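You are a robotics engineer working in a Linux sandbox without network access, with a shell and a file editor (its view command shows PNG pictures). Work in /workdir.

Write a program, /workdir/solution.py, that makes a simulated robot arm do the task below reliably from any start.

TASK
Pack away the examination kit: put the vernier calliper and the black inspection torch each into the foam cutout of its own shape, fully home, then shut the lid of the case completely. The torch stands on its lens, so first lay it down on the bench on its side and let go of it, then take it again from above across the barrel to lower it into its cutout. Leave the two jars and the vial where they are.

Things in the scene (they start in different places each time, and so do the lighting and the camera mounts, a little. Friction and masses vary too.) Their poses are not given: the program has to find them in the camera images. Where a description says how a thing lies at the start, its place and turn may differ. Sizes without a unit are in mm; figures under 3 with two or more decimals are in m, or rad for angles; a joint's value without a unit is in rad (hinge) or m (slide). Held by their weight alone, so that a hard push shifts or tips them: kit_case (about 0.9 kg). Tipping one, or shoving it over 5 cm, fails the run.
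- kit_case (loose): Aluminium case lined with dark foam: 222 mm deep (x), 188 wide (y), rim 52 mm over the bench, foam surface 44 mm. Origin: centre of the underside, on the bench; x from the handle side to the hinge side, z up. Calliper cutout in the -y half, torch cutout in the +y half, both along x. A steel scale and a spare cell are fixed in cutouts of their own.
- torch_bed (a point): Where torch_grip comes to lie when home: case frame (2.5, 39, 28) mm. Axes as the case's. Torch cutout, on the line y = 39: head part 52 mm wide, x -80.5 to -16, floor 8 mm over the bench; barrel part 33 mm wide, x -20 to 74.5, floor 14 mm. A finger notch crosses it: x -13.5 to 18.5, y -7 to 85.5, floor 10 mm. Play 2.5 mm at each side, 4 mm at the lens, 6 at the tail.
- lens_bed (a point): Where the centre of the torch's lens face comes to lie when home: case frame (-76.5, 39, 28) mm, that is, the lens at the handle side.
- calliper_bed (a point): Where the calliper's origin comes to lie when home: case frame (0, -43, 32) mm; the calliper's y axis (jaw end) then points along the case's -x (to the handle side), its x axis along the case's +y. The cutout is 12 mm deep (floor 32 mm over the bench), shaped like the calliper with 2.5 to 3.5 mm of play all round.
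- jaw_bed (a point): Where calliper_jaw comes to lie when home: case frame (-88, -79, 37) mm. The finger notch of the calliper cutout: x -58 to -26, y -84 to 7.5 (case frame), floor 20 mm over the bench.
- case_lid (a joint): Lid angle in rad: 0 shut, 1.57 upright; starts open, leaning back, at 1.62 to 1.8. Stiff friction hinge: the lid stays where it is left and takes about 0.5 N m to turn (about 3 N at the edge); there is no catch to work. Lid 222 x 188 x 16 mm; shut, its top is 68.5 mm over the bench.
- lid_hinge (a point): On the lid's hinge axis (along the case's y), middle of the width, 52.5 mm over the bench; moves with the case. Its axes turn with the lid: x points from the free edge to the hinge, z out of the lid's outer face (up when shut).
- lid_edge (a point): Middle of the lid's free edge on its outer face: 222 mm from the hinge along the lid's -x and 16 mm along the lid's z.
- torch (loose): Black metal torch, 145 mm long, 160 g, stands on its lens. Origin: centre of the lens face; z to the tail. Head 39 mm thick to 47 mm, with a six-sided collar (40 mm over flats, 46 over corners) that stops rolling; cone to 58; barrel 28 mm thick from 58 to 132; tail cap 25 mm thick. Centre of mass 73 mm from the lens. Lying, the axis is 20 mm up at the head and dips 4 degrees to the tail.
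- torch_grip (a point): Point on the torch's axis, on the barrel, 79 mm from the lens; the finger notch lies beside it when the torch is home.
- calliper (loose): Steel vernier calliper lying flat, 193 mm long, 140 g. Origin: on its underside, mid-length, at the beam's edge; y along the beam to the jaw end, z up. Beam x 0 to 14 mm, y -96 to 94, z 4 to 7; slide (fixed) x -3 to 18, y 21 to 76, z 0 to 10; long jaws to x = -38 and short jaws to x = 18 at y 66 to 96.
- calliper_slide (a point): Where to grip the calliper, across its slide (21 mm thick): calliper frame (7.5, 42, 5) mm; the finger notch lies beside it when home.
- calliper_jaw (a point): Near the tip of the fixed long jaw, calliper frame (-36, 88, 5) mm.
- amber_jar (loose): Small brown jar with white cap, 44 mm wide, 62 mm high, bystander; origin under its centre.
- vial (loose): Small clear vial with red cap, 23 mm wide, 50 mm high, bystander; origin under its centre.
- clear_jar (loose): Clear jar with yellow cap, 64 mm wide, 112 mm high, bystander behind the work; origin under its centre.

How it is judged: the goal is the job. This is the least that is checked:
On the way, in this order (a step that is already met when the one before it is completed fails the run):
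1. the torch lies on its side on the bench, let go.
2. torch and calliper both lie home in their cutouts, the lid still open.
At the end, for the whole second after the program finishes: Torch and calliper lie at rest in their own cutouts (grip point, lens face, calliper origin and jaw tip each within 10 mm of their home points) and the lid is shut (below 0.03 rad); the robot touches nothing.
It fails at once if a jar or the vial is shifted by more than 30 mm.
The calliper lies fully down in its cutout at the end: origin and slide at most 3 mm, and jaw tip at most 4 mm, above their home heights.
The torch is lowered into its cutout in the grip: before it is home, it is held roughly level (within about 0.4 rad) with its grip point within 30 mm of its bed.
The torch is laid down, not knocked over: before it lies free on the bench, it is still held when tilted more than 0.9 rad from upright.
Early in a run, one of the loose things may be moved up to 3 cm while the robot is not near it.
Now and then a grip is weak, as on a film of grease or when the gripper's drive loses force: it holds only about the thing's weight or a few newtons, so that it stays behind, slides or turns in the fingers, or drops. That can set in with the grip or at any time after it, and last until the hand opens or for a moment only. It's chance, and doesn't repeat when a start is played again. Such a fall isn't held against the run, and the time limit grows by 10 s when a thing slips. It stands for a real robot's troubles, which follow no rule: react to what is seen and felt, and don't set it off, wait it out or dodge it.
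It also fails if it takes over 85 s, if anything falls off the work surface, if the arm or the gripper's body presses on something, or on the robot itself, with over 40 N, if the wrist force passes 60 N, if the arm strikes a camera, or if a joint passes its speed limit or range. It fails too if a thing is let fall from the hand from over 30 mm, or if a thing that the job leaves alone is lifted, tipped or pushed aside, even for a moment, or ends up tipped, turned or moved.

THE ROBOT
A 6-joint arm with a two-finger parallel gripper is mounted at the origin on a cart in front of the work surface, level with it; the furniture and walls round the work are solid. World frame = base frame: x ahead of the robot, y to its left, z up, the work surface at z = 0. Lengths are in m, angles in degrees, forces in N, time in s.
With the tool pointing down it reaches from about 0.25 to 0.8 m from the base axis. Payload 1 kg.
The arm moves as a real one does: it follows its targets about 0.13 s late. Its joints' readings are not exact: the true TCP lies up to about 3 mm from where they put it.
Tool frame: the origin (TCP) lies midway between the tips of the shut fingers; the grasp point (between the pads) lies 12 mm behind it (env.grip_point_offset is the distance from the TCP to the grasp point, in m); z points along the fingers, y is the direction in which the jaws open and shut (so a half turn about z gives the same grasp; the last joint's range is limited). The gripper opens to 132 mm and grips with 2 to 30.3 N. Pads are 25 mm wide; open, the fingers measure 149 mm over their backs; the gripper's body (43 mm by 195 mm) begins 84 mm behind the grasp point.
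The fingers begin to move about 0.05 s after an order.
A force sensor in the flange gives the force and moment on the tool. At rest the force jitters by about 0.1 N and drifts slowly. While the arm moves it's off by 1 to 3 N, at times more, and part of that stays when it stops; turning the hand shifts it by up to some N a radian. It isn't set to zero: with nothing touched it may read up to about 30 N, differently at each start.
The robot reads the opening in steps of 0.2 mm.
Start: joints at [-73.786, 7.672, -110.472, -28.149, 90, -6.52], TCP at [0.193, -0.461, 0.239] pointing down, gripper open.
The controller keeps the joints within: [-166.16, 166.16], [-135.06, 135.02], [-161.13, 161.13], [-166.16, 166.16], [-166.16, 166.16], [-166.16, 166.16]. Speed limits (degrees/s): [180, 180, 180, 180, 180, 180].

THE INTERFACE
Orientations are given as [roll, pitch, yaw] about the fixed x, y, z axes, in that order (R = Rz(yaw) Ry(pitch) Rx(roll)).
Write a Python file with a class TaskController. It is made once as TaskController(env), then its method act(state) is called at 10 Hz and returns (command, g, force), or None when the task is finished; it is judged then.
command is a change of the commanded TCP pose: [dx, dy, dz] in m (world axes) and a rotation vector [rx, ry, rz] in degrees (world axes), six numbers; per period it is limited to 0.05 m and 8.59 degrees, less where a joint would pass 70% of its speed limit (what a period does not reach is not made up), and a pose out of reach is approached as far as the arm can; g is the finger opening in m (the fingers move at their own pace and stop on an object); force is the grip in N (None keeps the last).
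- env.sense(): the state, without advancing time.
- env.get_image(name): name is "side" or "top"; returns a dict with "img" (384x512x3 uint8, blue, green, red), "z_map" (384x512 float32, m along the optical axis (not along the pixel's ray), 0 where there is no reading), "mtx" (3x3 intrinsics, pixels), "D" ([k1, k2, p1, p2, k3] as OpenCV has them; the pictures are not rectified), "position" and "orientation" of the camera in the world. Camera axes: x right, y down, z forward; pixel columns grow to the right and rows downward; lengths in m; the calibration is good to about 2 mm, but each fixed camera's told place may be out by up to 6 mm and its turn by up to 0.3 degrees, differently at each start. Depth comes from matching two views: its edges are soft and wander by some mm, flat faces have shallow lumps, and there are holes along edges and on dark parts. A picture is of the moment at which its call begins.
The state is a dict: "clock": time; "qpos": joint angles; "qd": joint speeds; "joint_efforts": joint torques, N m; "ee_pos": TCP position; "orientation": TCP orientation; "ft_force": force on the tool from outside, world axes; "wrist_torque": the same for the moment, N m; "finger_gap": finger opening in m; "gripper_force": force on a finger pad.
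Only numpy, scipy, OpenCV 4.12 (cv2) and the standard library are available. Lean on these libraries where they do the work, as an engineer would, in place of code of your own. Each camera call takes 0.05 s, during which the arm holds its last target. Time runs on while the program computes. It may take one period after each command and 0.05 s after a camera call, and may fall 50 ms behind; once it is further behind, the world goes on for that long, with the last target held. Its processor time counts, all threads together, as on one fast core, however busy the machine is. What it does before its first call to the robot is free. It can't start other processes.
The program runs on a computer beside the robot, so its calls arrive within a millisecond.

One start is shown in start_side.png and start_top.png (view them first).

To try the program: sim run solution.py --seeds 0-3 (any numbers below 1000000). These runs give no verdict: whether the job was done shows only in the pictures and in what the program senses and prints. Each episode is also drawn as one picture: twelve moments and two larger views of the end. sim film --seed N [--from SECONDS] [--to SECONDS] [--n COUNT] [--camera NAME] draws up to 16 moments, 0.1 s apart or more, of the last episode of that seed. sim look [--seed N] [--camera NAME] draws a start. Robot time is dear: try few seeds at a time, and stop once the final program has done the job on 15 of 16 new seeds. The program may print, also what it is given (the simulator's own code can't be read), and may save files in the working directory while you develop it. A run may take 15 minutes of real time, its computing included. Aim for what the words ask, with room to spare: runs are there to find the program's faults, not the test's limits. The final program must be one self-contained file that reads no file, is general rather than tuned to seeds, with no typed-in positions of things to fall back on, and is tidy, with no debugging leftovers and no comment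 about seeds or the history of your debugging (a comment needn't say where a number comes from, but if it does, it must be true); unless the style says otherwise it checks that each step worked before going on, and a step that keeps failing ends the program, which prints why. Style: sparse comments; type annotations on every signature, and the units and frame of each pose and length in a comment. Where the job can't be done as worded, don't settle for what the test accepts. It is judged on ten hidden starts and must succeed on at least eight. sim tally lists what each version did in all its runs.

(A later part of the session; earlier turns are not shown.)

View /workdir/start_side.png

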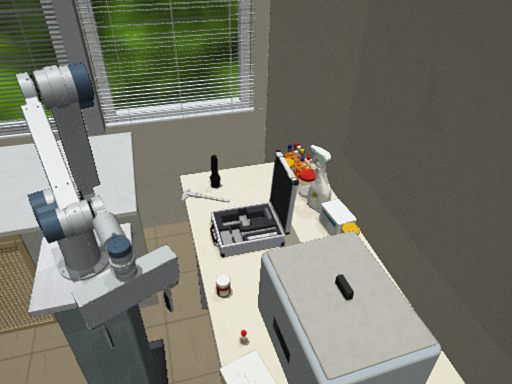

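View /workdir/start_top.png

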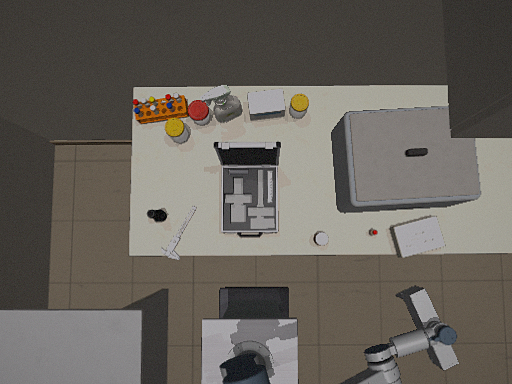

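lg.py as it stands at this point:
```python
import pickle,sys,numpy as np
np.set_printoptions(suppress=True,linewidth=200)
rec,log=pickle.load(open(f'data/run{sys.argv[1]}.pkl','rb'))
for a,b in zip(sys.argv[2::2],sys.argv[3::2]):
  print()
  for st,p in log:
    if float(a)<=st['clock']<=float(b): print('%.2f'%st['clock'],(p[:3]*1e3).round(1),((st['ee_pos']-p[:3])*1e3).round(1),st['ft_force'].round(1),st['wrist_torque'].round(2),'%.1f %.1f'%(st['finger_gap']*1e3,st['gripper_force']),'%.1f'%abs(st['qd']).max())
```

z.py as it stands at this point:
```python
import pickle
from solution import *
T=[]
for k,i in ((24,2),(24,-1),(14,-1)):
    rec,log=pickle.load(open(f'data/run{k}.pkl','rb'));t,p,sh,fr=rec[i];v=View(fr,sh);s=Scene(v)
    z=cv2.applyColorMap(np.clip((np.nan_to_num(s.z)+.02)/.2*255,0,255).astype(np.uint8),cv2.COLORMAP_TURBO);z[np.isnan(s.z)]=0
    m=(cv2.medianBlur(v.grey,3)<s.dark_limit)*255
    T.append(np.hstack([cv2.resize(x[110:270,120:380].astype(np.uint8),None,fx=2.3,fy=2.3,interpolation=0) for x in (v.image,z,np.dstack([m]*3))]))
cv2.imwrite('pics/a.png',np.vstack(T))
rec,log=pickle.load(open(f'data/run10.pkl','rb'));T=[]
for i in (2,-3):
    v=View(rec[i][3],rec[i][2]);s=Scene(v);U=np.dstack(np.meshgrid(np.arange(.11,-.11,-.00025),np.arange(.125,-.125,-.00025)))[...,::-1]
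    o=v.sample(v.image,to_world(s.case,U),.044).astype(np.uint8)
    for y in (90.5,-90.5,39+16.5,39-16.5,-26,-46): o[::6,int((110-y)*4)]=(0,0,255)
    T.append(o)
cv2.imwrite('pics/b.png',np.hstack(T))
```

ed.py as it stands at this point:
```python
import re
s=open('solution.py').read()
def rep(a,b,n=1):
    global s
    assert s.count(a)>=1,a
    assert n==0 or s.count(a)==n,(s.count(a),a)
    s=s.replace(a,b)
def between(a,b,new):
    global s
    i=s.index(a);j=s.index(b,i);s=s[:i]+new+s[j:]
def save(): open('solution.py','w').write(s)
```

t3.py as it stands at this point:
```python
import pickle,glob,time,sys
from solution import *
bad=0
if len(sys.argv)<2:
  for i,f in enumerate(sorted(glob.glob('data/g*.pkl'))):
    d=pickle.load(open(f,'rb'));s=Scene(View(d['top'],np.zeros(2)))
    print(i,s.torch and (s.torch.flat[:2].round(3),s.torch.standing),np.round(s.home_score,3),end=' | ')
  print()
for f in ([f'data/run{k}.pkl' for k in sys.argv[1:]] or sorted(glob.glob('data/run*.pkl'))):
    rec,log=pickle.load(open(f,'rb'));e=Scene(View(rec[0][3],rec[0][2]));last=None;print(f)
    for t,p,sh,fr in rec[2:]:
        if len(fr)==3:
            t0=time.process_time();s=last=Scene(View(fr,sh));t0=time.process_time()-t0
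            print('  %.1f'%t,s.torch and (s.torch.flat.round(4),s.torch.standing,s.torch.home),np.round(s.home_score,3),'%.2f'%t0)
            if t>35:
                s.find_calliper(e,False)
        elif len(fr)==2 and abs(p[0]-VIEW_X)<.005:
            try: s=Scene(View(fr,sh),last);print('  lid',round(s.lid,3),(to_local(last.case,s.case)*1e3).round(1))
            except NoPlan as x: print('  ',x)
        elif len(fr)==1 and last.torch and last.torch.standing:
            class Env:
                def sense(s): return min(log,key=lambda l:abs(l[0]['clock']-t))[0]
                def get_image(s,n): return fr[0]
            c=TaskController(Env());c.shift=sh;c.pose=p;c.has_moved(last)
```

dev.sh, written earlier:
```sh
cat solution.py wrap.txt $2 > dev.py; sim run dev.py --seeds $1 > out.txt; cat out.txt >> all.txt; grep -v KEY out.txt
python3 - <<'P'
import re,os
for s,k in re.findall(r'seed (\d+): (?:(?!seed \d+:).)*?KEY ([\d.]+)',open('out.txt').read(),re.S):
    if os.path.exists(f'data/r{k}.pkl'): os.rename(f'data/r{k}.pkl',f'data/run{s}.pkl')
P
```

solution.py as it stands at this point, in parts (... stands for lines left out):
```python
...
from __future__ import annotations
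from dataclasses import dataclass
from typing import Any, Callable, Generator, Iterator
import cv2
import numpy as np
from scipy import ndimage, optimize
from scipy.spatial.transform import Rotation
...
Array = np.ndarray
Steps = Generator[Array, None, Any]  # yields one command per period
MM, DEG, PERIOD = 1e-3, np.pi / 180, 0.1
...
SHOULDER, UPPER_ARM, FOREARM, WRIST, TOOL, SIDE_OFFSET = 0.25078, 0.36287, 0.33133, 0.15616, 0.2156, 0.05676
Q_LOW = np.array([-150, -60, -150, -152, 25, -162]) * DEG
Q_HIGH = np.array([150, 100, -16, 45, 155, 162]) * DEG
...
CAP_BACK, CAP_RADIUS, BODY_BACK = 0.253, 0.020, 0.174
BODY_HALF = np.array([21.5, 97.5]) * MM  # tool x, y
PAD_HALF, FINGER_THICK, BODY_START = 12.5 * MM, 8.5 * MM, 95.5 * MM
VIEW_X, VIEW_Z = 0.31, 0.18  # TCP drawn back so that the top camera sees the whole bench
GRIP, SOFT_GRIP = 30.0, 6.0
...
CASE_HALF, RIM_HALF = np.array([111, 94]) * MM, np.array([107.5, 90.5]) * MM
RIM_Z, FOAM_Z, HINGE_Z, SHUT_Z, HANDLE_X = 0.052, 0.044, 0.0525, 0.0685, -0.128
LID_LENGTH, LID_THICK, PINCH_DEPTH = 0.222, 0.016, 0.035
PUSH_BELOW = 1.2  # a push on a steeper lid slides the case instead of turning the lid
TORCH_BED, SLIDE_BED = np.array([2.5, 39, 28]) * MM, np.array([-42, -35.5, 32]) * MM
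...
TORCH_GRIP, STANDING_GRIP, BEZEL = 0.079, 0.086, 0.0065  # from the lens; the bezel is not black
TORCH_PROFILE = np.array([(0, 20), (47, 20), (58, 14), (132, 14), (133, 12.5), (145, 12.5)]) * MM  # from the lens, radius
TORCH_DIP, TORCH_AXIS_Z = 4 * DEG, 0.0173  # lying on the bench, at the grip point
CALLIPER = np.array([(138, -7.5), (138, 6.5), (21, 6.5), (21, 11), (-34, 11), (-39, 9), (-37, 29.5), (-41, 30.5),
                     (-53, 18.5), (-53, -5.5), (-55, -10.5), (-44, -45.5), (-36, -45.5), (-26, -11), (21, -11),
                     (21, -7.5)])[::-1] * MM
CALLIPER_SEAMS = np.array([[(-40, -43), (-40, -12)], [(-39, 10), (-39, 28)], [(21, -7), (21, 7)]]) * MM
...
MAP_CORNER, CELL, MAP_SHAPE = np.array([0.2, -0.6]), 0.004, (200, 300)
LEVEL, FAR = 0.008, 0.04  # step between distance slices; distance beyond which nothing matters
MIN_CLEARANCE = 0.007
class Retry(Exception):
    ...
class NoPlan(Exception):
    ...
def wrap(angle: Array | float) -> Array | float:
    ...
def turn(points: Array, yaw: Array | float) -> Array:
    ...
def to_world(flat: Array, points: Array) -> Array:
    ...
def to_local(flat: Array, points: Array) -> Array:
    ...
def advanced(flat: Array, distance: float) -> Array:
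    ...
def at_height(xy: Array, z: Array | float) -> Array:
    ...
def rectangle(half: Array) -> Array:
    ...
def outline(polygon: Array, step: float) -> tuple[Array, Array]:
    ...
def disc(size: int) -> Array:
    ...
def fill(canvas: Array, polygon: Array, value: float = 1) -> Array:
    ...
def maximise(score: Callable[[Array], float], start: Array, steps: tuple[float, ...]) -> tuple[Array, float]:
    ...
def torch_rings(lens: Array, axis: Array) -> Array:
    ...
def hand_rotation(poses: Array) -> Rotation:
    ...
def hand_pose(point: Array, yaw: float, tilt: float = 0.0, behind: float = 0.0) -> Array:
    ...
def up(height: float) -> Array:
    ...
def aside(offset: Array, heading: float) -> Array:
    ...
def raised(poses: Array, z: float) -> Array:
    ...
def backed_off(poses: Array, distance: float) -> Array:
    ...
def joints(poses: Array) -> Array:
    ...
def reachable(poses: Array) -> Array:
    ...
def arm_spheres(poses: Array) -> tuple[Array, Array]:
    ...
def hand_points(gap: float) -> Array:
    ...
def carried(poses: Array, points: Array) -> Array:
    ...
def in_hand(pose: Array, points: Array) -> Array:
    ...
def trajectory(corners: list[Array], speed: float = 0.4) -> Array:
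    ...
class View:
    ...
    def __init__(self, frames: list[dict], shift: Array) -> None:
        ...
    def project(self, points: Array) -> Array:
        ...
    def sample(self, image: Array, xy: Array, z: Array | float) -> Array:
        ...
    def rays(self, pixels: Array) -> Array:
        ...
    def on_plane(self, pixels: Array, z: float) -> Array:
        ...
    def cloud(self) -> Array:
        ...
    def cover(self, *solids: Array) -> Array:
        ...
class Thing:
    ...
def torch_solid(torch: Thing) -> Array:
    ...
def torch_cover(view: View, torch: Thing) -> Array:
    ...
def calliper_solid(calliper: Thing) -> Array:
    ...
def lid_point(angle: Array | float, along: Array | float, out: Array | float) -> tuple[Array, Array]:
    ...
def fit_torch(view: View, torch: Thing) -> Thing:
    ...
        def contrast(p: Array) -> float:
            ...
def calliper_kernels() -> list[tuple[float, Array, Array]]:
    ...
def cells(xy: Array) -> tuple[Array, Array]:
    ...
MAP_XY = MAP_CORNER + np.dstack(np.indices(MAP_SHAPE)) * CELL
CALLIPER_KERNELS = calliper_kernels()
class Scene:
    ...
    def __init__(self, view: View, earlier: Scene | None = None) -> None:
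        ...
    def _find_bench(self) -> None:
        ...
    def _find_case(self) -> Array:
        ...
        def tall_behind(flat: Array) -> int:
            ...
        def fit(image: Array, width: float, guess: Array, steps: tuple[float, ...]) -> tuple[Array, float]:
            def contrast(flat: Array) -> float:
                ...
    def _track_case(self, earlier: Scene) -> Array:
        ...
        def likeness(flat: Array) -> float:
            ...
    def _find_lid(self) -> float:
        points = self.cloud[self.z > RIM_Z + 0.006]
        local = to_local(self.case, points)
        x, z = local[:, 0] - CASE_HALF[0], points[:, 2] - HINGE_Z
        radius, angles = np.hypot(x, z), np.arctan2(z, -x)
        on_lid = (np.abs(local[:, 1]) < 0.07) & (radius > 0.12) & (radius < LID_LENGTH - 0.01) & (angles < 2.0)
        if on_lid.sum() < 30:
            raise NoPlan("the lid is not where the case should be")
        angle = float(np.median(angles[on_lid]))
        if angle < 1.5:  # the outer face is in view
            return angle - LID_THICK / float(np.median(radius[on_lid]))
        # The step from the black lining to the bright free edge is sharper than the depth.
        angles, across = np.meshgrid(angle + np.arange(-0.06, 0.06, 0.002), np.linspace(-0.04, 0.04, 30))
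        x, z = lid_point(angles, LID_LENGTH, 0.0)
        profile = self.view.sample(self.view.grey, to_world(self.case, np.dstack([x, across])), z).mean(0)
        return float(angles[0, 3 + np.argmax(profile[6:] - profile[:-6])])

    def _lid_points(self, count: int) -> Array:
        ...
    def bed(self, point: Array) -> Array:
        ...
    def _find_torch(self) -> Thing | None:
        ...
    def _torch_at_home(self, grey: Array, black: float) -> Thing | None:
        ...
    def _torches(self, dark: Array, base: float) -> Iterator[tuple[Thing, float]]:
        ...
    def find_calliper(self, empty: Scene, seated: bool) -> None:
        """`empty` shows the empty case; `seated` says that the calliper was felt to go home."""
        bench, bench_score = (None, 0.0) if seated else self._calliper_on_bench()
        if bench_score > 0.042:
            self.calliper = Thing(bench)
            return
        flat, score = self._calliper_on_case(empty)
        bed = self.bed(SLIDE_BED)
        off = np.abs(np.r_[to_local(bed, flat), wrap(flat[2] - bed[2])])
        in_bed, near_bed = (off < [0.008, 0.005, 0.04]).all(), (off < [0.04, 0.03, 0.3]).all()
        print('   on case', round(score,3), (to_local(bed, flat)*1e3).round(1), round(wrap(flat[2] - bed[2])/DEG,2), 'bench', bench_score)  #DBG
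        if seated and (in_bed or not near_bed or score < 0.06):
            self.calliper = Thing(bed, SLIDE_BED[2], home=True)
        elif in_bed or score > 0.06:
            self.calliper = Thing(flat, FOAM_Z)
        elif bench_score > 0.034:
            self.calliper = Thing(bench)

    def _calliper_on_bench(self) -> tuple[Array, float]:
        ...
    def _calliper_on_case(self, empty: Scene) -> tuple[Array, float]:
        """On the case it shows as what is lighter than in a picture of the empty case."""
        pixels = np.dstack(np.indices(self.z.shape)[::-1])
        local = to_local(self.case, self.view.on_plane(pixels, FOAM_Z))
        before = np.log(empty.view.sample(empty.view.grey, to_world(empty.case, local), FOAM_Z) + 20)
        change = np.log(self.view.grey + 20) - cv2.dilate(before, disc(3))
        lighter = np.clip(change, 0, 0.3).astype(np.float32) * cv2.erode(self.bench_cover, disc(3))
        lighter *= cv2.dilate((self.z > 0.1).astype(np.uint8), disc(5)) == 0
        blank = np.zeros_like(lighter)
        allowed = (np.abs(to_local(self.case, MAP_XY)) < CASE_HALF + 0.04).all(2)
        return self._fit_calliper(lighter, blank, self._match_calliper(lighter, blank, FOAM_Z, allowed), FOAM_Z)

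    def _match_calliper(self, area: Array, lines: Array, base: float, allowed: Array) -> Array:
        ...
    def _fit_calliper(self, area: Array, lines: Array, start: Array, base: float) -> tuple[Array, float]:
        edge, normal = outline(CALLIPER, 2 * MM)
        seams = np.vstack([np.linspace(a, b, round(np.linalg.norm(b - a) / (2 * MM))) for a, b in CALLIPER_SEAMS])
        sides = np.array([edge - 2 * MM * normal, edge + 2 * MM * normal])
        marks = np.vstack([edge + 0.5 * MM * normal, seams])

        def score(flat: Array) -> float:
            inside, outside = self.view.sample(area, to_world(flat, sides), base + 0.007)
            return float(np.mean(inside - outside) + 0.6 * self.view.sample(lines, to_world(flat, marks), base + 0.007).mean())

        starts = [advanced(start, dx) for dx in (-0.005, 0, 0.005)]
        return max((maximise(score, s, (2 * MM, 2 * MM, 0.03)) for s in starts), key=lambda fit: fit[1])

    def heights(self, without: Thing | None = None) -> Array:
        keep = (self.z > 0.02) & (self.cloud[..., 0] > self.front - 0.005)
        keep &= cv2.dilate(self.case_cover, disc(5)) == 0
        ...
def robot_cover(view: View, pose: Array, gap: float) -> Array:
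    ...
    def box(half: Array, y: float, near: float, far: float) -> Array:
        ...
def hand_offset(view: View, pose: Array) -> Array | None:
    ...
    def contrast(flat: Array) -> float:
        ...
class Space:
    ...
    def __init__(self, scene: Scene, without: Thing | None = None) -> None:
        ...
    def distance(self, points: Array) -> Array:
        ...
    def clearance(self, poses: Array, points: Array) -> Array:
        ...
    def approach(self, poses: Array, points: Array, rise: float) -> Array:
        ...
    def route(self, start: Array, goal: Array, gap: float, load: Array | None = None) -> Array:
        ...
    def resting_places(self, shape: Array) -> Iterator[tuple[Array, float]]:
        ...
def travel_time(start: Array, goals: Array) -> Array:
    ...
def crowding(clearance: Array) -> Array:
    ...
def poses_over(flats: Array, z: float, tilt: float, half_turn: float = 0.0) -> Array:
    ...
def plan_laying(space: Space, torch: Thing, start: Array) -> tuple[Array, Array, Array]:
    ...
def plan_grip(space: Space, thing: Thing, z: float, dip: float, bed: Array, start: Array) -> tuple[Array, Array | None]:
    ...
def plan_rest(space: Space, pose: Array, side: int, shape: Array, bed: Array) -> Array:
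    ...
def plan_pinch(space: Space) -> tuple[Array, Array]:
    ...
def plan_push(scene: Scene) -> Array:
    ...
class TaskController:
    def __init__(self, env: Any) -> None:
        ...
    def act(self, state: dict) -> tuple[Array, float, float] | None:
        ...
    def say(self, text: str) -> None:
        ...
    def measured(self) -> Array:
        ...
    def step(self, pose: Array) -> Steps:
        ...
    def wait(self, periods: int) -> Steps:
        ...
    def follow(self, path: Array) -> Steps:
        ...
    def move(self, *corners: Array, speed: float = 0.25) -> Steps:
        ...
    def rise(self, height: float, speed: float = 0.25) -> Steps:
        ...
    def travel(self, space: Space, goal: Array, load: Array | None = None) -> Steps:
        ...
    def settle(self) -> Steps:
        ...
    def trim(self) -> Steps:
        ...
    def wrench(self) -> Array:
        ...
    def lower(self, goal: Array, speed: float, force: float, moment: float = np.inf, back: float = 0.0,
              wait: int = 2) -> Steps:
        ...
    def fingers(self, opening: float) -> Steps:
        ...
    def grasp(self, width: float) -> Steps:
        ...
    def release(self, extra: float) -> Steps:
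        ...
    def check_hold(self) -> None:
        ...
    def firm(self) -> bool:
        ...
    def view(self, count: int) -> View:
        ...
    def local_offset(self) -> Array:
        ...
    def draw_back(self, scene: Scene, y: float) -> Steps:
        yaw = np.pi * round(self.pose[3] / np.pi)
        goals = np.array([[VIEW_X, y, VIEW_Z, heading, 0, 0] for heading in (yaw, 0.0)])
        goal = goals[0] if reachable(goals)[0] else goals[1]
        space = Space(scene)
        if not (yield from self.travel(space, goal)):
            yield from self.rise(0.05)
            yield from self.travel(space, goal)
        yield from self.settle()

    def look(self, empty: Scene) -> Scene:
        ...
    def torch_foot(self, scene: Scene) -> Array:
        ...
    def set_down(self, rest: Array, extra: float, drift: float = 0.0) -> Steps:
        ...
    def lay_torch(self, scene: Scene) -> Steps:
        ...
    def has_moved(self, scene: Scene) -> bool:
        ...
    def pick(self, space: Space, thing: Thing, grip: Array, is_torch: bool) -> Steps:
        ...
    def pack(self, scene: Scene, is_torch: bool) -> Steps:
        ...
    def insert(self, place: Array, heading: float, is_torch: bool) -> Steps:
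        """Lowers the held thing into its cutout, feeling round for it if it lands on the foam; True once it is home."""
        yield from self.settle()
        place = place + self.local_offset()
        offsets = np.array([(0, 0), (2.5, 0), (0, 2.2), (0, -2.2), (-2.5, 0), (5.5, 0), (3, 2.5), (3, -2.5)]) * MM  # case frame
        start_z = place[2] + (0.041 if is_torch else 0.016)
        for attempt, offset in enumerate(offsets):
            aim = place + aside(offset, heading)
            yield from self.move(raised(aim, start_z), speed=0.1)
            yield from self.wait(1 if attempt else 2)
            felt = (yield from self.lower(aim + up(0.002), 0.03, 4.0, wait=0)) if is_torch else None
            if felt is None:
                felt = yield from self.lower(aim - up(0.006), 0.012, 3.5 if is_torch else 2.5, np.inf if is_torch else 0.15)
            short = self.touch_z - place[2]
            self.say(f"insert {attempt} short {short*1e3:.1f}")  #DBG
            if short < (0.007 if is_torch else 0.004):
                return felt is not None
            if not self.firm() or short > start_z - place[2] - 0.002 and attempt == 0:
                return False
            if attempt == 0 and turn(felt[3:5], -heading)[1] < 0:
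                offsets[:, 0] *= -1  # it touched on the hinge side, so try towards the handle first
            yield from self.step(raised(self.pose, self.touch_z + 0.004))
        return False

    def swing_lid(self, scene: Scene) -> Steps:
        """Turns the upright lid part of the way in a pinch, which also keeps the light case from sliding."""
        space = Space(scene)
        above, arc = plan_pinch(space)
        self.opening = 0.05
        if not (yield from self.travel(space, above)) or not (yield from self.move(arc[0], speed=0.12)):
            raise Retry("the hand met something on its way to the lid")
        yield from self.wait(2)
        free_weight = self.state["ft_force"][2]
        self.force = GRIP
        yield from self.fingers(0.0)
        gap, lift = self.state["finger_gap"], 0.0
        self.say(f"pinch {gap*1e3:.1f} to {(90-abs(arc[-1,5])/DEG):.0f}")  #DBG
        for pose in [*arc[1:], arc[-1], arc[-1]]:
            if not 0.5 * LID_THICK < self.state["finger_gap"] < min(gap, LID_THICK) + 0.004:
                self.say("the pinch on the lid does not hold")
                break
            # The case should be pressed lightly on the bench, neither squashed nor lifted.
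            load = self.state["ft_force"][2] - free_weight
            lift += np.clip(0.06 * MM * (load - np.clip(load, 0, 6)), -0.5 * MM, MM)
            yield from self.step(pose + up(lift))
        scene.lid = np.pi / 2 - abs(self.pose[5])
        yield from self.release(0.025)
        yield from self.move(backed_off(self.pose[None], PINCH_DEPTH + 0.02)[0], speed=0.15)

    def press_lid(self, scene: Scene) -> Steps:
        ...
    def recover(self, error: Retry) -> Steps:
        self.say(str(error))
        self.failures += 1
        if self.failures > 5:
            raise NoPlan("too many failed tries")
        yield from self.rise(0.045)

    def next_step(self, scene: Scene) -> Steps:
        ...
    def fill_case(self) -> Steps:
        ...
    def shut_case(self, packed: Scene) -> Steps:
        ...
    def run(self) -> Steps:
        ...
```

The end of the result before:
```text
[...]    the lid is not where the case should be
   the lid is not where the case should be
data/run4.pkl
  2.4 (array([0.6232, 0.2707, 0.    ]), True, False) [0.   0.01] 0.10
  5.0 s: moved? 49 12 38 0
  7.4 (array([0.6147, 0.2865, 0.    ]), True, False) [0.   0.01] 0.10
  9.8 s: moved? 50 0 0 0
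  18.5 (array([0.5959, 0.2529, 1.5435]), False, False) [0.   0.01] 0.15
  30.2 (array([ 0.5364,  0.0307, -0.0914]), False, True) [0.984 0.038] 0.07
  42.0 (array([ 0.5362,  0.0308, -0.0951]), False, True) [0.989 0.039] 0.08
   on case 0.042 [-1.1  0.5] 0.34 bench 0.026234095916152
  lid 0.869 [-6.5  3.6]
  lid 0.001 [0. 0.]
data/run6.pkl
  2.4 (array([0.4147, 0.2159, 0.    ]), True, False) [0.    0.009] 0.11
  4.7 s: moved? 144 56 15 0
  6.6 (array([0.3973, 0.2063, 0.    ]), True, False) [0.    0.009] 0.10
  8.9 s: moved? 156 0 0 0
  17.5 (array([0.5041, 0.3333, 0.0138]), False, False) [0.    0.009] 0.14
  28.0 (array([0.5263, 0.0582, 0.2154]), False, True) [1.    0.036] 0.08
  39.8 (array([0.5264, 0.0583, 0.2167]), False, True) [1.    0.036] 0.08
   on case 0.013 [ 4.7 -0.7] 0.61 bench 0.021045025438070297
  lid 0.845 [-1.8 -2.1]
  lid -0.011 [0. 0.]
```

```bash
cd /workdir; cat > fA.txt <<'E'
_A=TaskController
class TaskController(_A):
    def insert(s,place,heading,is_torch):
        return (yield from super().insert(place+aside(np.array(EA if is_torch else EB)*MM,heading),heading,is_torch))
E
(cat fA.txt; echo "EA,EB=(4.5,0),(4.5,0)") > f1.txt; (cat fA.txt; echo "EA,EB=(0,4.5),(0,-4.2)") > f2.txt
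cat > f3.txt <<'E'
_A=TaskController
class TaskController(_A):
    done=0
    def look(s,e):
        s.sc=super().look(e); return s.sc
    def act(s,st):
        r=super().act(st)
        if r is None: return r
        if s.held_gap and abs(s.held_gap-W)<.002 and s.torch_laid and s.done<3 and (s.done or (abs(to_local(s.sc.case,st['ee_pos']))<[.09,Y]).all()):
            s.done+=1; print('DROP'); return r[0],.06,r[2]
        return r
E
(cat f3.txt; echo "W,Y=.0217,.02") > f4.txt;(cat f3.txt; echo "W,Y=.0272,.07") > f5.txt
F='hand cap\|trim\| s: lay\|s: grip \[\|moved?\|foot'
for a in "5 f1" "7 f2" "8 f4" "9 f5"; do set -- $a; bash dev.sh $1 $2.txt | grep -v "$F" | cut -c1-210; done
```

```text
seed 5: ran (56.8 s, 2.05 s of it while the program computed)
  peaks (forces smoothed over 0.04 s; joint_speed as a share of its limit): {'wrist_N': 15.19, 'joint_speed': 0.53}
  printed:
      2.5 s: case [ 0.5401 -0.1091 -0.1011] lid 1.63 torch (array([0.4861, 0.3146, 0.    ]), True, False, array([-99. , 377.1])) cal (array([0.4696, 0.1402, 2.3082]), 0.0)
      6.1 s: grasp 27.2 29.9
     10.0 s: touch z 12.6 cmd 9.4 [-0.78 -3.1   6.74  0.5   0.97  0.41]
     12.6 s: case [ 0.5402 -0.1091 -0.1012] lid 1.63 torch (array([ 0.499 ,  0.2379, -0.7498]), False, False, array([-78.5, 302.1])) cal (array([0.4696, 0.1402, 2.3082]), 0.0)
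     16.1 s: grasp 27.2 30.0
     20.6 s: touch z 19.6 cmd 17.3 [-3.82  1.16  9.98  0.19  0.81 -0.1 ]
     20.7 s: insert 0 short -0.2
     23.2 s: case [ 0.5409 -0.1093 -0.1032] lid 1.63 torch (array([ 0.5543, -0.0698, -0.116 ]), False, True, array([6.7, 1.7])) cal (array([0.4697, 0.1402, 2.3082]), 0.0)
     28.0 s: touch z 0.9 cmd 0.0 [-7.88 -2.09  9.83 -0.21  1.31  0.11]
     28.5 s: grasp 21.7 30.2
     34.4 s: touch z 33.0 cmd 30.6 [-5.09  1.64  9.72  0.27  0.75  0.04]
     34.5 s: insert 0 short 0.1
       on case 0.026 [-92.3 -86.5] 107.48 bench 0.0
     36.8 s: case [ 0.5413 -0.1094 -0.1027] lid 1.63 torch (array([ 0.5545, -0.0698, -0.117 ]), False, True, array([6.6, 1.7])) cal (array([ 0.4958, -0.1404, -0.1027]), np.float64(0.032))
     41.0 s: pinch 16.0 to 49
     46.2 s: lid 0.862 False moved [-3.5  2.7]
     53.7 s: touch z 69.4 cmd 67.0 [-4.26e+00  1.29e+00  1.04e+01  2.20e-01  7.60e-01  1.00e-02]
     55.4 s: lid 0.000 True moved [0. 0.]
     55.4 s: the kit is packed and the lid is shut
seed 5 drawn, picture: /workdir/pics/film_50_5.png
1 run
seed 7: ran (71.37 s, 2.47 s of it while the program computed)
  peaks (forces smoothed over 0.04 s; joint_speed as a share of its limit): {'wrist_N': 14.75, 'joint_speed': 0.57}
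  printed:
      2.1 s: case [ 0.5136 -0.0812 -0.3041] lid 1.67 torch (array([0.4868, 0.1456, 0.    ]), True, False, array([-96. , 169.4])) cal (array([0.6415, 0.2269, 1.3539]), 0.0)
      6.1 s: grasp 27.2 30.0
     10.5 s: touch z 10.2 cmd 7.4 [0.82 0.05 5.3  0.   0.8  0.06]
     13.4 s: case [ 0.5136 -0.0811 -0.3044] lid 1.67 torch (array([0.5293, 0.1179, 0.0184]), False, False, array([-47.2, 155.6])) cal (array([0.6643, 0.2353, 1.3505]), 0.0)
     17.0 s: grasp 27.2 30.0
     20.4 s: touch z 43.8 cmd 39.8 [-2.83 -1.49  4.72 -0.3   0.35 -0.03]
     20.5 s: insert 0 short 23.9
     22.1 s: touch z 42.1 cmd 36.8 [-1.63 -2.35  6.15 -0.39  0.24 -0.02]
     22.2 s: insert 1 short 22.3
     23.8 s: touch z 41.4 cmd 36.8 [ 0.06 -2.27  4.84 -0.46  0.07 -0.05]
     23.9 s: insert 2 short 21.6
     26.3 s: touch z 19.7 cmd 18.4 [-3.72  0.53  6.98  0.11  0.77 -0.06]
     26.4 s: insert 3 short -0.1
     28.9 s: case [ 0.5161 -0.0767 -0.3031] lid 1.67 torch (array([ 0.5274, -0.0405, -0.3103]), False, True, array([-2.5, -1.1])) cal (array([0.6644, 0.2352, 1.3534]), 0.0)
     33.3 s: touch z 6.3 cmd 5.4 [-1.45 -0.33  2.93 -0.25  0.23 -0.13]
     33.8 s: grasp 21.2 30.5
     34.4 s: putting it on the bench to take it afresh
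     36.6 s: touch z 6.0 cmd 2.9 [-4.17 -0.79 14.35 -1.    1.64 -0.23]
     39.0 s: case [ 0.5161 -0.0767 -0.3021] lid 1.67 torch (array([ 0.5272, -0.0404, -0.3093]), False, True, array([-2.7, -1. ])) cal (array([0.5836, 0.1443, 0.7911]), 0.0)
     42.8 s: touch z 1.1 cmd 0.5 [-0.99  0.26  2.05 -0.03  0.09 -0.01]
     43.3 s: grasp 21.7 30.0
     47.3 s: touch z 43.4 cmd 41.8 [ 0.39  1.51  1.58  0.28 -0.11  0.03]
     47.4 s: insert 0 short 10.3
     48.8 s: touch z 43.9 cmd 41.8 [ 0.58  0.32  1.1   0.23 -0.09 -0.  ]
     48.9 s: insert 1 short 10.8
     51.2 s: touch z 33.0 cmd 30.8 [-1.72  0.36  8.25  0.14  0.34  0.  ]
     51.3 s: insert 2 short -0.1
       on case 0.071 [0.5 0.5] 0.08 bench 0.0
     53.5 s: case [ 0.5158 -0.0771 -0.3012] lid 1.67 torch (array([ 0.5275, -0.0408, -0.3058]), False, True, array([-2.1, -0.9])) cal (array([ 0.4651, -0.0986, -0.3012]), np.float64(0.032))
     57.4 s: pinch 16.0 to 50
     62.5 s: lid 0.864 False moved [-0.7 -0.4]
     68.4 s: touch z 69.4 cmd 67.0 [-3.9   0.67 10.25  0.17  0.69 -0.03]
     70.0 s: lid 0.000 True moved [0. 0.]
     70.0 s: the kit is packed and the lid is shut
seed 7 drawn, picture: /workdir/pics/film_51_7.png
1 run
seed 8: ran (60.06 s, 4.56 s of it while the program computed)
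  peaks (forces smoothed over 0.04 s; joint_speed as a share of its limit): {'wrist_N': 20.17, 'joint_speed': 0.56}
  printed:
      2.3 s: case [ 0.5031 -0.0954 -0.2462] lid 1.77 torch (array([0.5566, 0.2315, 0.    ]), True, False, array([-30.3, 291.1])) cal (array([0.4224, 0.2522, 5.325 ]), 0.0)
      6.2 s: grasp 27.4 29.8
     10.1 s: touch z 12.8 cmd 9.4 [-2.33 -2.09  4.76  0.57  0.23  0.32]
     13.4 s: case [ 0.503  -0.0954 -0.2456] lid 1.78 torch (array([ 0.5511,  0.2465, -1.5496]), False, False, array([-39. , 304.3])) cal (array([0.4224, 0.2521, 5.3257]), 0.0)
     17.5 s: grasp 27.2 30.0
     22.2 s: touch z 20.0 cmd 18.6 [-0.76  0.11  3.94  0.07  0.23  0.01]
     22.3 s: insert 0 short -0.1
     24.7 s: case [ 0.5028 -0.0954 -0.2428] lid 1.78 torch (array([ 0.5108, -0.0565, -0.2321]), False, True, array([-4.1,  0.7])) cal (array([0.4224, 0.2521, 5.3252]), 0.0)
     28.8 s: touch z 1.0 cmd 0.0 [-7.32 -3.42 10.36 -0.57  1.2   0.04]
     29.3 s: grasp 21.7 30.3
    DROP
    DROP
    DROP
     32.1 s: the thing slipped out of the fingers
       on case 0.038 [-17.    7.7] 5.44 bench 0.005549774505198002
     33.6 s: case [ 0.5027 -0.0954 -0.2441] lid 1.78 torch (array([ 0.5108, -0.0565, -0.2332]), False, True, array([-4. ,  0.8])) cal None
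     34.6 s: the calliper is not to be seen
       on case 0.038 [-17.    7.5] 5.49 bench 0.0044308495707809925
     36.0 s: case [ 0.5027 -0.0954 -0.2439] lid 1.78 torch (array([ 0.5111, -0.0566, -0.2329]), False, True, array([-3.7,  0.7])) cal None
     36.9 s: the calliper is not to be seen
       on case 0.038 [-17.    7.5] 5.52 bench 0.003930798731744289
     38.3 s: case [ 0.5026 -0.0954 -0.2449] lid 1.78 torch (array([ 0.5109, -0.0565, -0.2323]), False, True, array([-3.9,  0.8])) cal None
     39.2 s: the calliper is not to be seen
       on case 0.038 [-16.9   7.6] 5.51 bench 0.023973019793629646
     40.6 s: case [ 0.5026 -0.0955 -0.2442] lid 1.78 torch (array([ 0.5109, -0.0565, -0.234 ]), False, True, array([-3.9,  0.8])) cal None
     41.5 s: the calliper is not to be seen
       on case 0.07 [-18.3   6.8] 1.75 bench 0.004484571050852537
     42.9 s: case [ 0.5027 -0.0954 -0.2442] lid 1.78 torch (array([ 0.5109, -0.0566, -0.2356]), False, True, array([-4. ,  0.7])) cal (array([ 0.4373, -0.1087,  6.0695]), 0.044)
     47.7 s: touch z 50.0 cmd 47.4 [-3.76  1.02  7.59  0.3   0.06  0.15]
     48.2 s: grasp 21.7 29.9
     48.8 s: putting it on the bench to take it afresh
     51.6 s: touch z 6.3 cmd 2.9 [-9.22  1.22 12.27 -0.29  0.76 -0.28]
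     54.0 s: case [ 0.5024 -0.0988 -0.2132] lid 1.77 torch (array([ 0.5094, -0.0598, -0.2076]), False, True, array([-4. ,  0.6])) cal (array([0.5137, 0.0943, 5.7455]), 0.0)
     57.9 s: touch z 0.9 cmd 0.0 [-6.84 -1.07  8.19 -0.04  1.16  0.12]
     58.4 s: grasp 21.7 30.6
     58.8 s: the thing slipped out of the fingers
     58.8 s: giving up: too many failed tries
seed 8 drawn, picture: /workdir/pics/film_52_8.png
1 run
seed 9: ran (50.98 s, 2.12 s of it while the program computed)
  peaks (forces smoothed over 0.04 s; joint_speed as a share of its limit): {'wrist_N': 16.11, 'joint_speed': 0.56}
  printed:
      2.4 s: case [ 0.4914 -0.1388  0.0352] lid 1.75 torch (array([0.451 , 0.2386, 0.    ]), True, False, array([-29.7, 339.6])) cal (array([0.6145, 0.3684, 5.215 ]), 0.0)
      6.1 s: grasp 27.2 30.0
     10.0 s: touch z 12.1 cmd 9.4 [-0.61 -0.95  4.76  0.32  0.63  0.2 ]
     12.6 s: case [ 0.4915 -0.1389  0.0358] lid 1.75 torch (array([ 0.5118,  0.1542, -0.8255]), False, False, array([ 28.2, 253.1])) cal (array([0.6146, 0.3685, 5.2135]), 0.0)
     16.2 s: grasp 27.2 30.0
    DROP
    DROP
    DROP
     18.4 s: the thing slipped out of the fingers
     20.0 s: case [ 0.4916 -0.1394  0.0385] lid 1.75 torch (array([ 0.4907, -0.1023,  0.0302]), False, True, array([-1.9, -2. ])) cal (array([0.6146, 0.3685, 5.2146]), 0.0)
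     24.5 s: touch z 1.2 cmd 0.5 [-1.76 -0.93  2.68 -0.18  0.3  -0.01]
     25.0 s: grasp 21.7 30.0
     30.1 s: touch z 33.1 cmd 30.9 [-1.74  0.61  7.27  0.13  0.37 -0.02]
     30.2 s: insert 0 short -0.1
       on case 0.072 [1.6 1.6] 0.55 bench 0.0
     32.4 s: case [ 0.4915 -0.1394  0.0395] lid 1.75 torch (array([ 0.4907, -0.1024,  0.0277]), False, True, array([-1.9, -2. ])) cal (array([ 0.451 , -0.1765,  0.0395]), np.float64(0.032))
     36.5 s: pinch 16.0 to 48
     42.2 s: lid 0.849 False moved [-3.  -0.8]
     48.0 s: touch z 69.4 cmd 67.0 [-3.81  1.39 10.96  0.3   0.82  0.03]
     49.6 s: lid 0.003 True moved [0. 0.]
     49.6 s: the kit is packed and the lid is shut
seed 9 drawn, picture: /workdir/pics/film_53_9.png
1 run
```

```bash
cd /workdir; python3 lg.py 8 57.7 59; python3 lg.py 5 33 34.6; cat > z.py <<'E'
import pickle
from solution import *
T=[]
for k,ts in ((8,(0,33.6,42.9,54)),(5,(0,23.2,36.8))):
    rec,log=pickle.load(open(f'data/run{k}.pkl','rb'));row=[]
    for t0 in ts:
        t,p,sh,fr=min(rec,key=lambda r:abs(r[0]-t0));v=View(fr,sh);s=Scene(v)
        U=np.dstack(np.meshgrid(np.arange(.125,-.125,-.00056),np.arange(.13,-.17,-.00056)))[...,::-1]
        row.append(v.sample(v.image,to_world(s.case,U),.044).astype(np.uint8))
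    T.append(np.hstack(row+[row[0]*0]*(4-len(row))))
cv2.imwrite('pics/a.png',np.vstack(T))
E
python3 z.py
```

View /workdir/pics/a.png

```text

57.76 [514.5  95.7   0. ] [-0.   0.   1.1] [ 2.6 -0.9  4.8] [ 0.07  0.03 -0.04] 46.0 0.0 0.8
57.86 [514.5  95.7   1.9] [ 0.  0. -1.] [-4.1 -2.  12.6] [0.03 1.19 0.08] 46.0 4.3 0.3
57.96 [514.5  95.7   1.9] [ 0.  0. -1.] [-5.5 -2.2 14.2] [0.   1.48 0.1 ] 46.0 5.1 0.1
58.06 [514.5  95.7   1.9] [ 0.  0. -1.] [-5.8 -2.1 14.1] [0.01 1.47 0.1 ] 46.0 5.0 0.1
58.16 [514.5  95.7   1.9] [ 0.3  0.3 -0.9] [ 2.9 -0.   5.2] [ 0.18 -0.04 -0.03] 40.7 0.3 0.6
58.26 [514.5  95.7   1.9] [ 0.3  0.3 -0.9] [ 2.9 -0.6  4.6] [0.14 0.05 0.  ] 21.7 30.2 0.6
58.36 [514.5  95.7  10.3] [ 0.2  0.3 -9.4] [ 3.2 -0.4  6.3] [ 0.16 -0.14 -0.03] 21.7 30.6 0.4
58.46 [514.5  95.7  18.7] [ -0.6   0.3 -17.5] [ 2.4 -0.6  3.1] [ 0.08  0.03 -0.04] 21.9 7.0 9.3
58.56 [514.5  95.7  26.5] [  0.1   0.3 -19.2] [ 2.1 -0.4  3.1] [ 0.03  0.05 -0.04] 21.9 5.2 13.1
58.66 [514.5  95.7  30.7] [  1.9   0.3 -13.4] [ 3.  -0.2  3.2] [ 0.06  0.01 -0.03] 5.9 0.0 14.5
58.76 [514.5  95.7  30.7] [ 2.   0.3 -5.1] [ 3.2 -1.   4.7] [ 0.07  0.03 -0.04] 0.7 0.0 10.9

33.00 [ 502.4 -140.8   46.5] [ 0.1 -0.1  2.6] [-0.8 -7.6 -3. ] [-0.51  0.02  0.18] 21.7 30.0 1.1
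33.10 [ 502.4 -140.8   45.3] [ 0.1 -0.1  2.9] [ 0.1 -7.8 -3. ] [-0.51 -0.01  0.15] 21.7 30.0 1.9
33.20 [ 502.4 -140.8   44.1] [ 0.  -0.   2.8] [ 0.5 -8.8 -2.9] [-0.54 -0.02  0.16] 21.7 30.0 2.0
33.30 [ 502.4 -140.8   42.9] [ 0.1 -0.   2.8] [ 0.8 -7.6 -2.7] [-0.49 -0.03  0.14] 21.7 30.0 2.0
33.40 [ 502.4 -140.8   41.6] [ 0.1 -0.1  2.8] [-0.6 -8.  -2.8] [-0.49  0.03  0.17] 21.7 30.0 1.9
33.50 [ 502.4 -140.8   40.4] [ 0.2 -0.1  2.8] [-0.3 -7.9 -3.4] [-0.53  0.    0.17] 21.7 30.0 2.0
33.60 [ 502.4 -140.8   39.2] [ 0.2 -0.1  2.9] [-0.2 -7.7 -2.7] [-0.51  0.04  0.18] 21.7 30.0 2.0
33.70 [ 502.4 -140.8   38. ] [ 0.3 -0.1  2.9] [ 0.  -8.1 -2.7] [-0.54  0.01  0.17] 21.7 30.0 2.0
33.80 [ 502.4 -140.8   36.7] [ 0.3 -0.1  2.9] [-0.4 -8.6 -2.5] [-0.51 -0.    0.16] 21.7 30.0 1.9
33.90 [ 502.4 -140.8   35.5] [ 0.3 -0.1  3. ] [ 0.1 -7.7 -2.8] [-0.49  0.    0.16] 21.7 30.0 1.9
34.00 [ 502.4 -140.8   34.3] [ 0.3 -0.1  3. ] [-0.4 -7.6 -2. ] [-0.47  0.02  0.16] 21.7 30.0 2.0
34.10 [ 502.4 -140.8   33.1] [ 0.3 -0.1  3. ] [-0.4 -6.7 -2.4] [-0.46  0.01  0.14] 21.7 30.0 2.0
34.20 [ 502.4 -140.8   31.9] [ 0.3 -0.2  3. ] [ 0.2 -7.5 -1.9] [-0.49 -0.    0.15] 21.7 30.0 1.9
34.30 [ 502.4 -140.8   30.6] [ 0.3 -0.1  3. ] [-0.2 -7.6 -2.6] [-0.49  0.01  0.16] 21.7 30.0 2.0
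34.40 [ 502.4 -140.8   33. ] [ 0.8 -0.3  0. ] [-5.3 -6.1  7. ] [-0.23  0.76  0.2 ] 21.7 31.2 2.1
34.50 [ 502.4 -140.8   33. ] [ 1.2 -0.5 -0. ] [-4.7 -6.4  8.1] [-0.24  0.71  0.26] 21.7 31.6 0.0
34.60 [ 502.4 -140.8   33. ] [ 1.  -0.4 -0.3] [-0.5 -7.2 -1.2] [-0.49  0.02  0.18] 26.9 0.0 1.3
```

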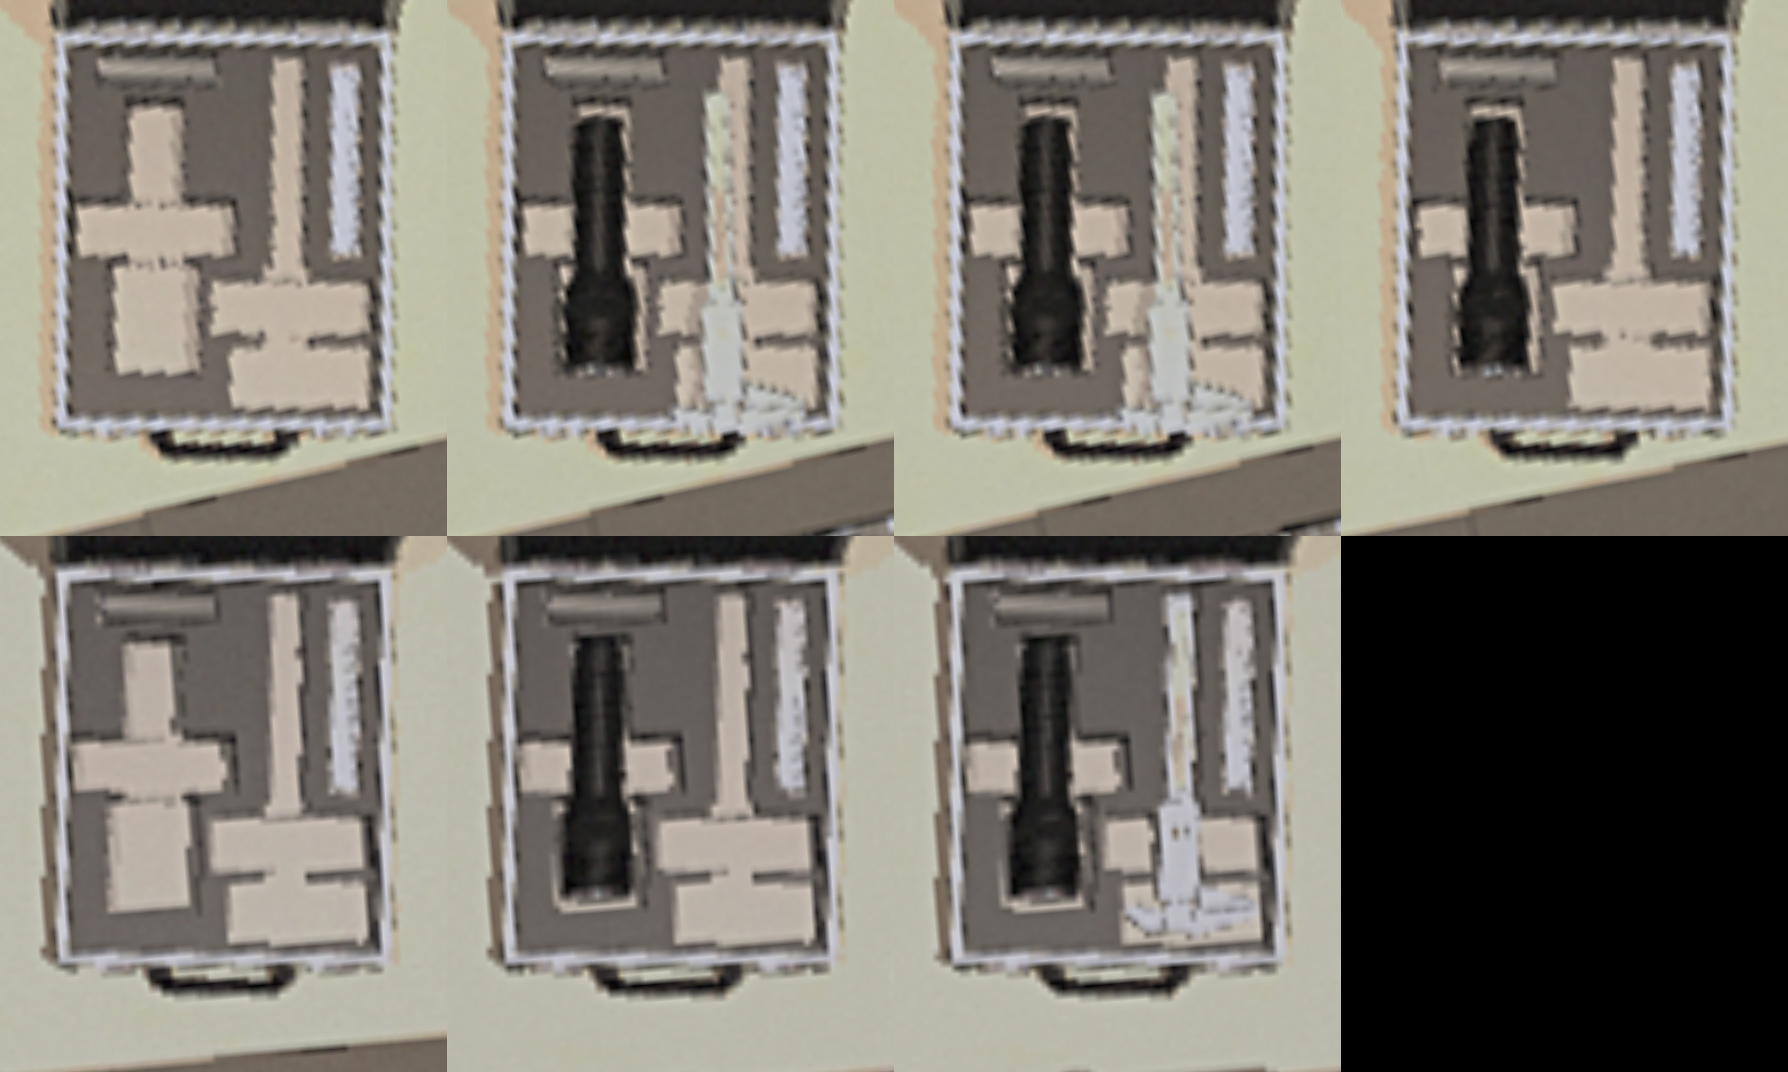

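```bash
cd /workdir; cat > e4.py <<'E'
from ed import *
between("        before = np.log(empty.view","        blank =",'''        before = np.log(empty.view.sample(empty.view.image[..., 0].copy(), to_world(empty.case, local), FOAM_Z) + 20)
        change = np.log(self.view.image[..., 0] + 20) - cv2.dilate(before, disc(3))
        lighter = np.clip(change, 0, 0.18).astype(np.float32) * cv2.erode(self.bench_cover, disc(3))
        lighter *= cv2.dilate((self.z > 0.1).astype(np.uint8), disc(5)) == 0
''')
rep("what is lighter than in a picture","what is lighter, in blue, than in a picture")
rep("[advanced(start, dx) for dx in (-0.005, 0, 0.005)]","[advanced(start, dx) + [0, 0, turned] for dx, turned in ((-0.005, 0), (0, -0.035), (0, 0.035), (0.005, 0))]")
rep("elif in_bed or score > 0.06:","elif in_bed or score > max(0.03, bench_score):")
rep("not near_bed or score < 0.06)","not near_bed or score < 0.05)")
between("            if attempt == 0 and turn(felt","            yield from self.step(raised(self.pose, self.touch_z",'''            if attempt == 0:
                # The moment tells to which side it is being pushed and which end has touched.
                about_x, about_y = turn(felt[3:5], -heading)
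                offsets *= np.copysign(1, [about_y, about_x])
                if abs(about_x) > 0.18:
                    offsets[[1, 2]] = offsets[[2, 1]]
''')
rep("for attempt, offset in enumerate(offsets):\n            aim = place + aside(offset, heading)","for attempt in range(len(offsets)):\n            aim = place + aside(offsets[attempt], heading)")
rep("(2.5, 0), (0, 2.2), (0, -2.2), (-2.5, 0), (5.5, 0), (3, 2.5), (3, -2.5)","(2.8, 0), (0, 2.5), (-2.8, 0), (0, -2.5), (3, 3), (-3, 3), (6, 0)")
rep("yaw = np.pi * round(self.pose[3] / np.pi)","yaw = np.copysign(np.pi, self.pose[3]) if abs(self.pose[3]) > 2.3 else 0.0")
rep("self.failures > 5","self.failures > 7")
rep("""if not 0.5 * LID_THICK < self.state["finger_gap"] < min(gap, LID_THICK) + 0.004:""","""if abs(self.state["finger_gap"] - LID_THICK) > 2 * MM or self.state["gripper_force"] < GRIP / 2:""")
rep("""        gap, lift = self.state["finger_gap"], 0.0
        self.say(f"pinch {gap*1e3:.1f}""","""        lift = 0.0
        self.say(f"pinch {self.state['finger_gap']*1e3:.1f}""")
rep("(radius < LID_LENGTH - 0.01)","(radius < LID_LENGTH + 0.01)")
between("        if angle < 1.5:  # the outer","        # The step from",'''        if angle < 1.55:
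            camera_x = to_local(self.case, self.view.position)[0] - CASE_HALF[0]
            edge_on = np.arctan2(self.view.position[2] - HINGE_Z, -camera_x)
            outer_face_share = np.clip((edge_on + 0.1 - angle) / 0.16, 0, 1)
            return float(angle - outer_face_share * LID_THICK / np.median(radius[on_lid]))
''')
save()
E
python3 e4.py; OMP_NUM_THREADS=1 python3 t3.py 8 5 6 24 15 4 | grep -A1 "pkl\|on case\|lid" | grep "pkl\|on case\|lid"
cat > f6.txt <<'E'
_A=TaskController
class TaskController(_A):
    t0=None; done=False
    def act(s,st):
        weak=not s.done and WHEN(s)
        if weak and s.t0 is None: s.t0=st['clock']; print('WEAK',s.t0)
        if s.t0 and not s.done and (s.opening>0 or st['clock']>s.t0+LEN): s.done=True
        on=s.t0 and not s.done
        if on and FAKE: st=dict(st,gripper_force=30.,finger_gap=s.held_gap if st['finger_gap']>.02 and s.held_gap else st['finger_gap'])
        r=super().act(st)
        return (r[0],OPEN,2.0) if on and r is not None else r
E
(cat f6.txt; echo "WHEN=lambda s: s.held_gap and not s.torch_laid and s.pose[4]<.5; LEN=.4; FAKE=1; OPEN=.04") > f7.txt
(cat f6.txt; echo "WHEN=lambda s: s.held_gap and not s.torch_laid and s.pose[2]>.09; LEN=30; FAKE=1; OPEN=0.") > f8.txt
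F='hand cap\|trim\| s: lay\|s: grip \[\|moved?'
for a in "11 f7" "12 f8"; do set -- $a; bash dev.sh $1 $2.txt | grep -v "$F" | cut -c1-210; done
```

```text
data/run8.pkl
   on case 0.071 [-18.3   6.8] 1.7 bench 0.0044168708845973015
   on case 0.071 [-18.2   6.8] 1.78 bench 0.003934057429432869
   on case 0.072 [-18.2   7. ] 1.68 bench 0.023980649188160896
   on case 0.071 [-18.3   6.9] 1.7 bench 0.004685844760388136
data/run5.pkl
   on case 0.079 [3.6 1.5] -0.13 bench 0.02872096560895443
  lid 0.86 [-3.5  2.7]
  lid -0.002 [0. 0.]
data/run6.pkl
   on case 0.017 [ 4.7 -0.6] 0.49 bench 0.021045025438070297
  lid 0.847 [-1.8 -2.1]
  lid -0.011 [0. 0.]
data/run24.pkl
   on case 0.013 [-2.7  1. ] 0.23 bench 0.010964930057525635
data/run15.pkl
   on case 0.031 [-1.1  0.4] 0.51 bench 0.027382666245102882
   on case 0.032 [-1.4  0.5] 0.5 bench 0.005047992803156376
  lid 1.725 [-0.  0.]
   on case 0.032 [-1.4  0.5] 0.43 bench 0.027989748865365982
   on case 0.032 [-1.6  0.6] 0.44 bench 0.02815426141023636
   on case 0.032 [-1.1  0.5] 0.48 bench 0.025461357086896896
   on case 0.033 [-1.5  0.5] 0.44 bench 0.027761342003941536
data/run4.pkl
   on case 0.063 [-0.9  0.6] 0.33 bench 0.026255233213305473
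  lid 0.867 [-6.5  3.6]
  lid 0.003 [0. 0.]
seed 11: ran (59.37 s, 2.57 s of it while the program computed)
  peaks (forces smoothed over 0.04 s; joint_speed as a share of its limit): {'wrist_N': 34.09, 'joint_speed': 0.56}
  printed:
      2.2 s: case [ 0.5269 -0.0932 -0.415 ] lid 1.65 torch (array([0.5788, 0.1811, 0.    ]), True, False, array([-65.7, 232.9])) cal (array([0.4165, 0.2499, 5.6141]), 0.0)
      6.0 s: grasp 27.2 30.0
      6.7 s: foot 67 42
    WEAK 7.1833
      8.1 s: the thing slipped out of the fingers
     10.0 s: case [ 0.527  -0.0933 -0.4143] lid 1.65 torch (array([ 0.6423,  0.1531, -0.1341]), False, False, array([  3.9, 232.9])) cal (array([0.4165, 0.2499, 5.6151]), 0.0)
     13.9 s: grasp 27.2 30.0
     14.5 s: putting it on the bench to take it afresh
     16.5 s: touch z 8.7 cmd 5.0 [-16.97  -0.57  22.2   -0.11   3.42   0.04]
     18.9 s: case [ 0.5269 -0.0933 -0.4156] lid 1.65 torch (array([ 0.6071,  0.0714, -0.2579]), False, False, array([  4.4, 144. ])) cal (array([0.4164, 0.2499, 5.6155]), 0.0)
     22.7 s: grasp 27.2 30.0
     27.1 s: touch z 19.5 cmd 17.3 [-4.16  1.12 10.59  0.18  0.89 -0.08]
     27.2 s: insert 0 short -0.4
     29.7 s: case [ 0.5269 -0.0931 -0.4133] lid 1.65 torch (array([ 0.5418, -0.0577, -0.4142]), False, True, array([-3. , -0.6])) cal (array([0.4165, 0.25  , 5.6142]), 0.0)
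     33.9 s: touch z 0.9 cmd 0.0 [-7.23 -4.06 10.2  -0.51  1.23  0.1 ]
     34.4 s: grasp 21.7 30.5
     39.3 s: touch z 33.0 cmd 30.6 [-2.17  0.5   8.21  0.1   0.43 -0.01]
     39.4 s: insert 0 short 0.0
       on case 0.107 [0.3 0.7] 0.44 bench 0.0
     41.6 s: case [ 0.527  -0.0931 -0.4139] lid 1.65 torch (array([ 0.5418, -0.0577, -0.416 ]), False, True, array([-3.2, -0.6])) cal (array([ 0.4742, -0.1087, -0.4139]), np.float64(0.032))
     45.3 s: pinch 16.0 to 48
     50.5 s: lid 0.842 False moved [-2.4 -0.4]
     56.3 s: touch z 69.4 cmd 67.0 [-3.95  1.53 10.38  0.21  0.75 -0.02]
     58.0 s: lid 0.003 True moved [0. 0.]
     58.0 s: the kit is packed and the lid is shut
seed 11 drawn, picture: /workdir/pics/film_54_11.png
1 run
seed 12: ran (56.57 s, 2.22 s of it while the program computed)
  peaks (forces smoothed over 0.04 s; joint_speed as a share of its limit): {'wrist_N': 12.02, 'joint_speed': 0.56}
  printed:
      2.2 s: case [ 0.576  -0.112  -0.0038] lid 1.68 torch (array([0.5228, 0.1342, 0.    ]), True, False, array([-56.5, 207. ])) cal (array([0.6436, 0.177 , 1.5964]), 0.0)
      6.0 s: grasp 27.2 30.0
    WEAK 6.25
      6.8 s: foot 83 54
     10.1 s: touch z 10.2 cmd 7.4 [-1.54  2.9   4.63 -0.25  0.77 -0.42]
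     13.0 s: case [ 0.5759 -0.1121 -0.0044] lid 1.68 torch (array([0.5035, 0.117 , 0.7734]), False, False, array([-75.9, 189.8])) cal (array([0.6436, 0.177 , 1.5967]), 0.0)
     16.6 s: grasp 27.2 30.0
     21.1 s: touch z 19.9 cmd 17.5 [-3.76  0.72  9.17  0.21  0.71 -0.08]
     21.2 s: insert 0 short -0.2
     23.9 s: case [ 0.5771 -0.1123 -0.0093] lid 1.68 torch (array([ 0.5772, -0.0712, -0.0082]), False, True, array([-2.8,  2.1])) cal (array([0.6436, 0.177 , 1.5965]), 0.0)
     28.1 s: touch z 1.2 cmd 0.5 [-4.25 -1.77  5.09 -0.17  0.75  0.  ]
     28.6 s: grasp 21.7 30.0
     32.9 s: touch z 43.6 cmd 41.8 [-0.3  -0.97  0.24 -0.24  0.    0.04]
     33.0 s: insert 0 short 10.4
     35.3 s: touch z 33.1 cmd 30.8 [-1.26  0.32  5.46  0.1   0.16  0.  ]
     35.4 s: insert 1 short -0.0
       on case 0.072 [ 0.2 -0.5] 0.04 bench 0.0
     37.8 s: case [ 0.577  -0.112  -0.0114] lid 1.68 torch (array([ 0.5776, -0.0709, -0.016 ]), False, True, array([-2.3,  2.1])) cal (array([ 0.5346, -0.147 , -0.0114]), np.float64(0.032))
     42.0 s: pinch 16.0 to 48
     47.5 s: lid 0.840 False moved [-2.1  1. ]
     53.4 s: touch z 69.5 cmd 67.0 [-3.57  0.31  8.76  0.16  0.57  0.  ]
     55.2 s: lid 0.009 True moved [0. 0.]
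     55.2 s: the kit is packed and the lid is shut
seed 12 drawn, picture: /workdir/pics/film_55_12.png
1 run
```

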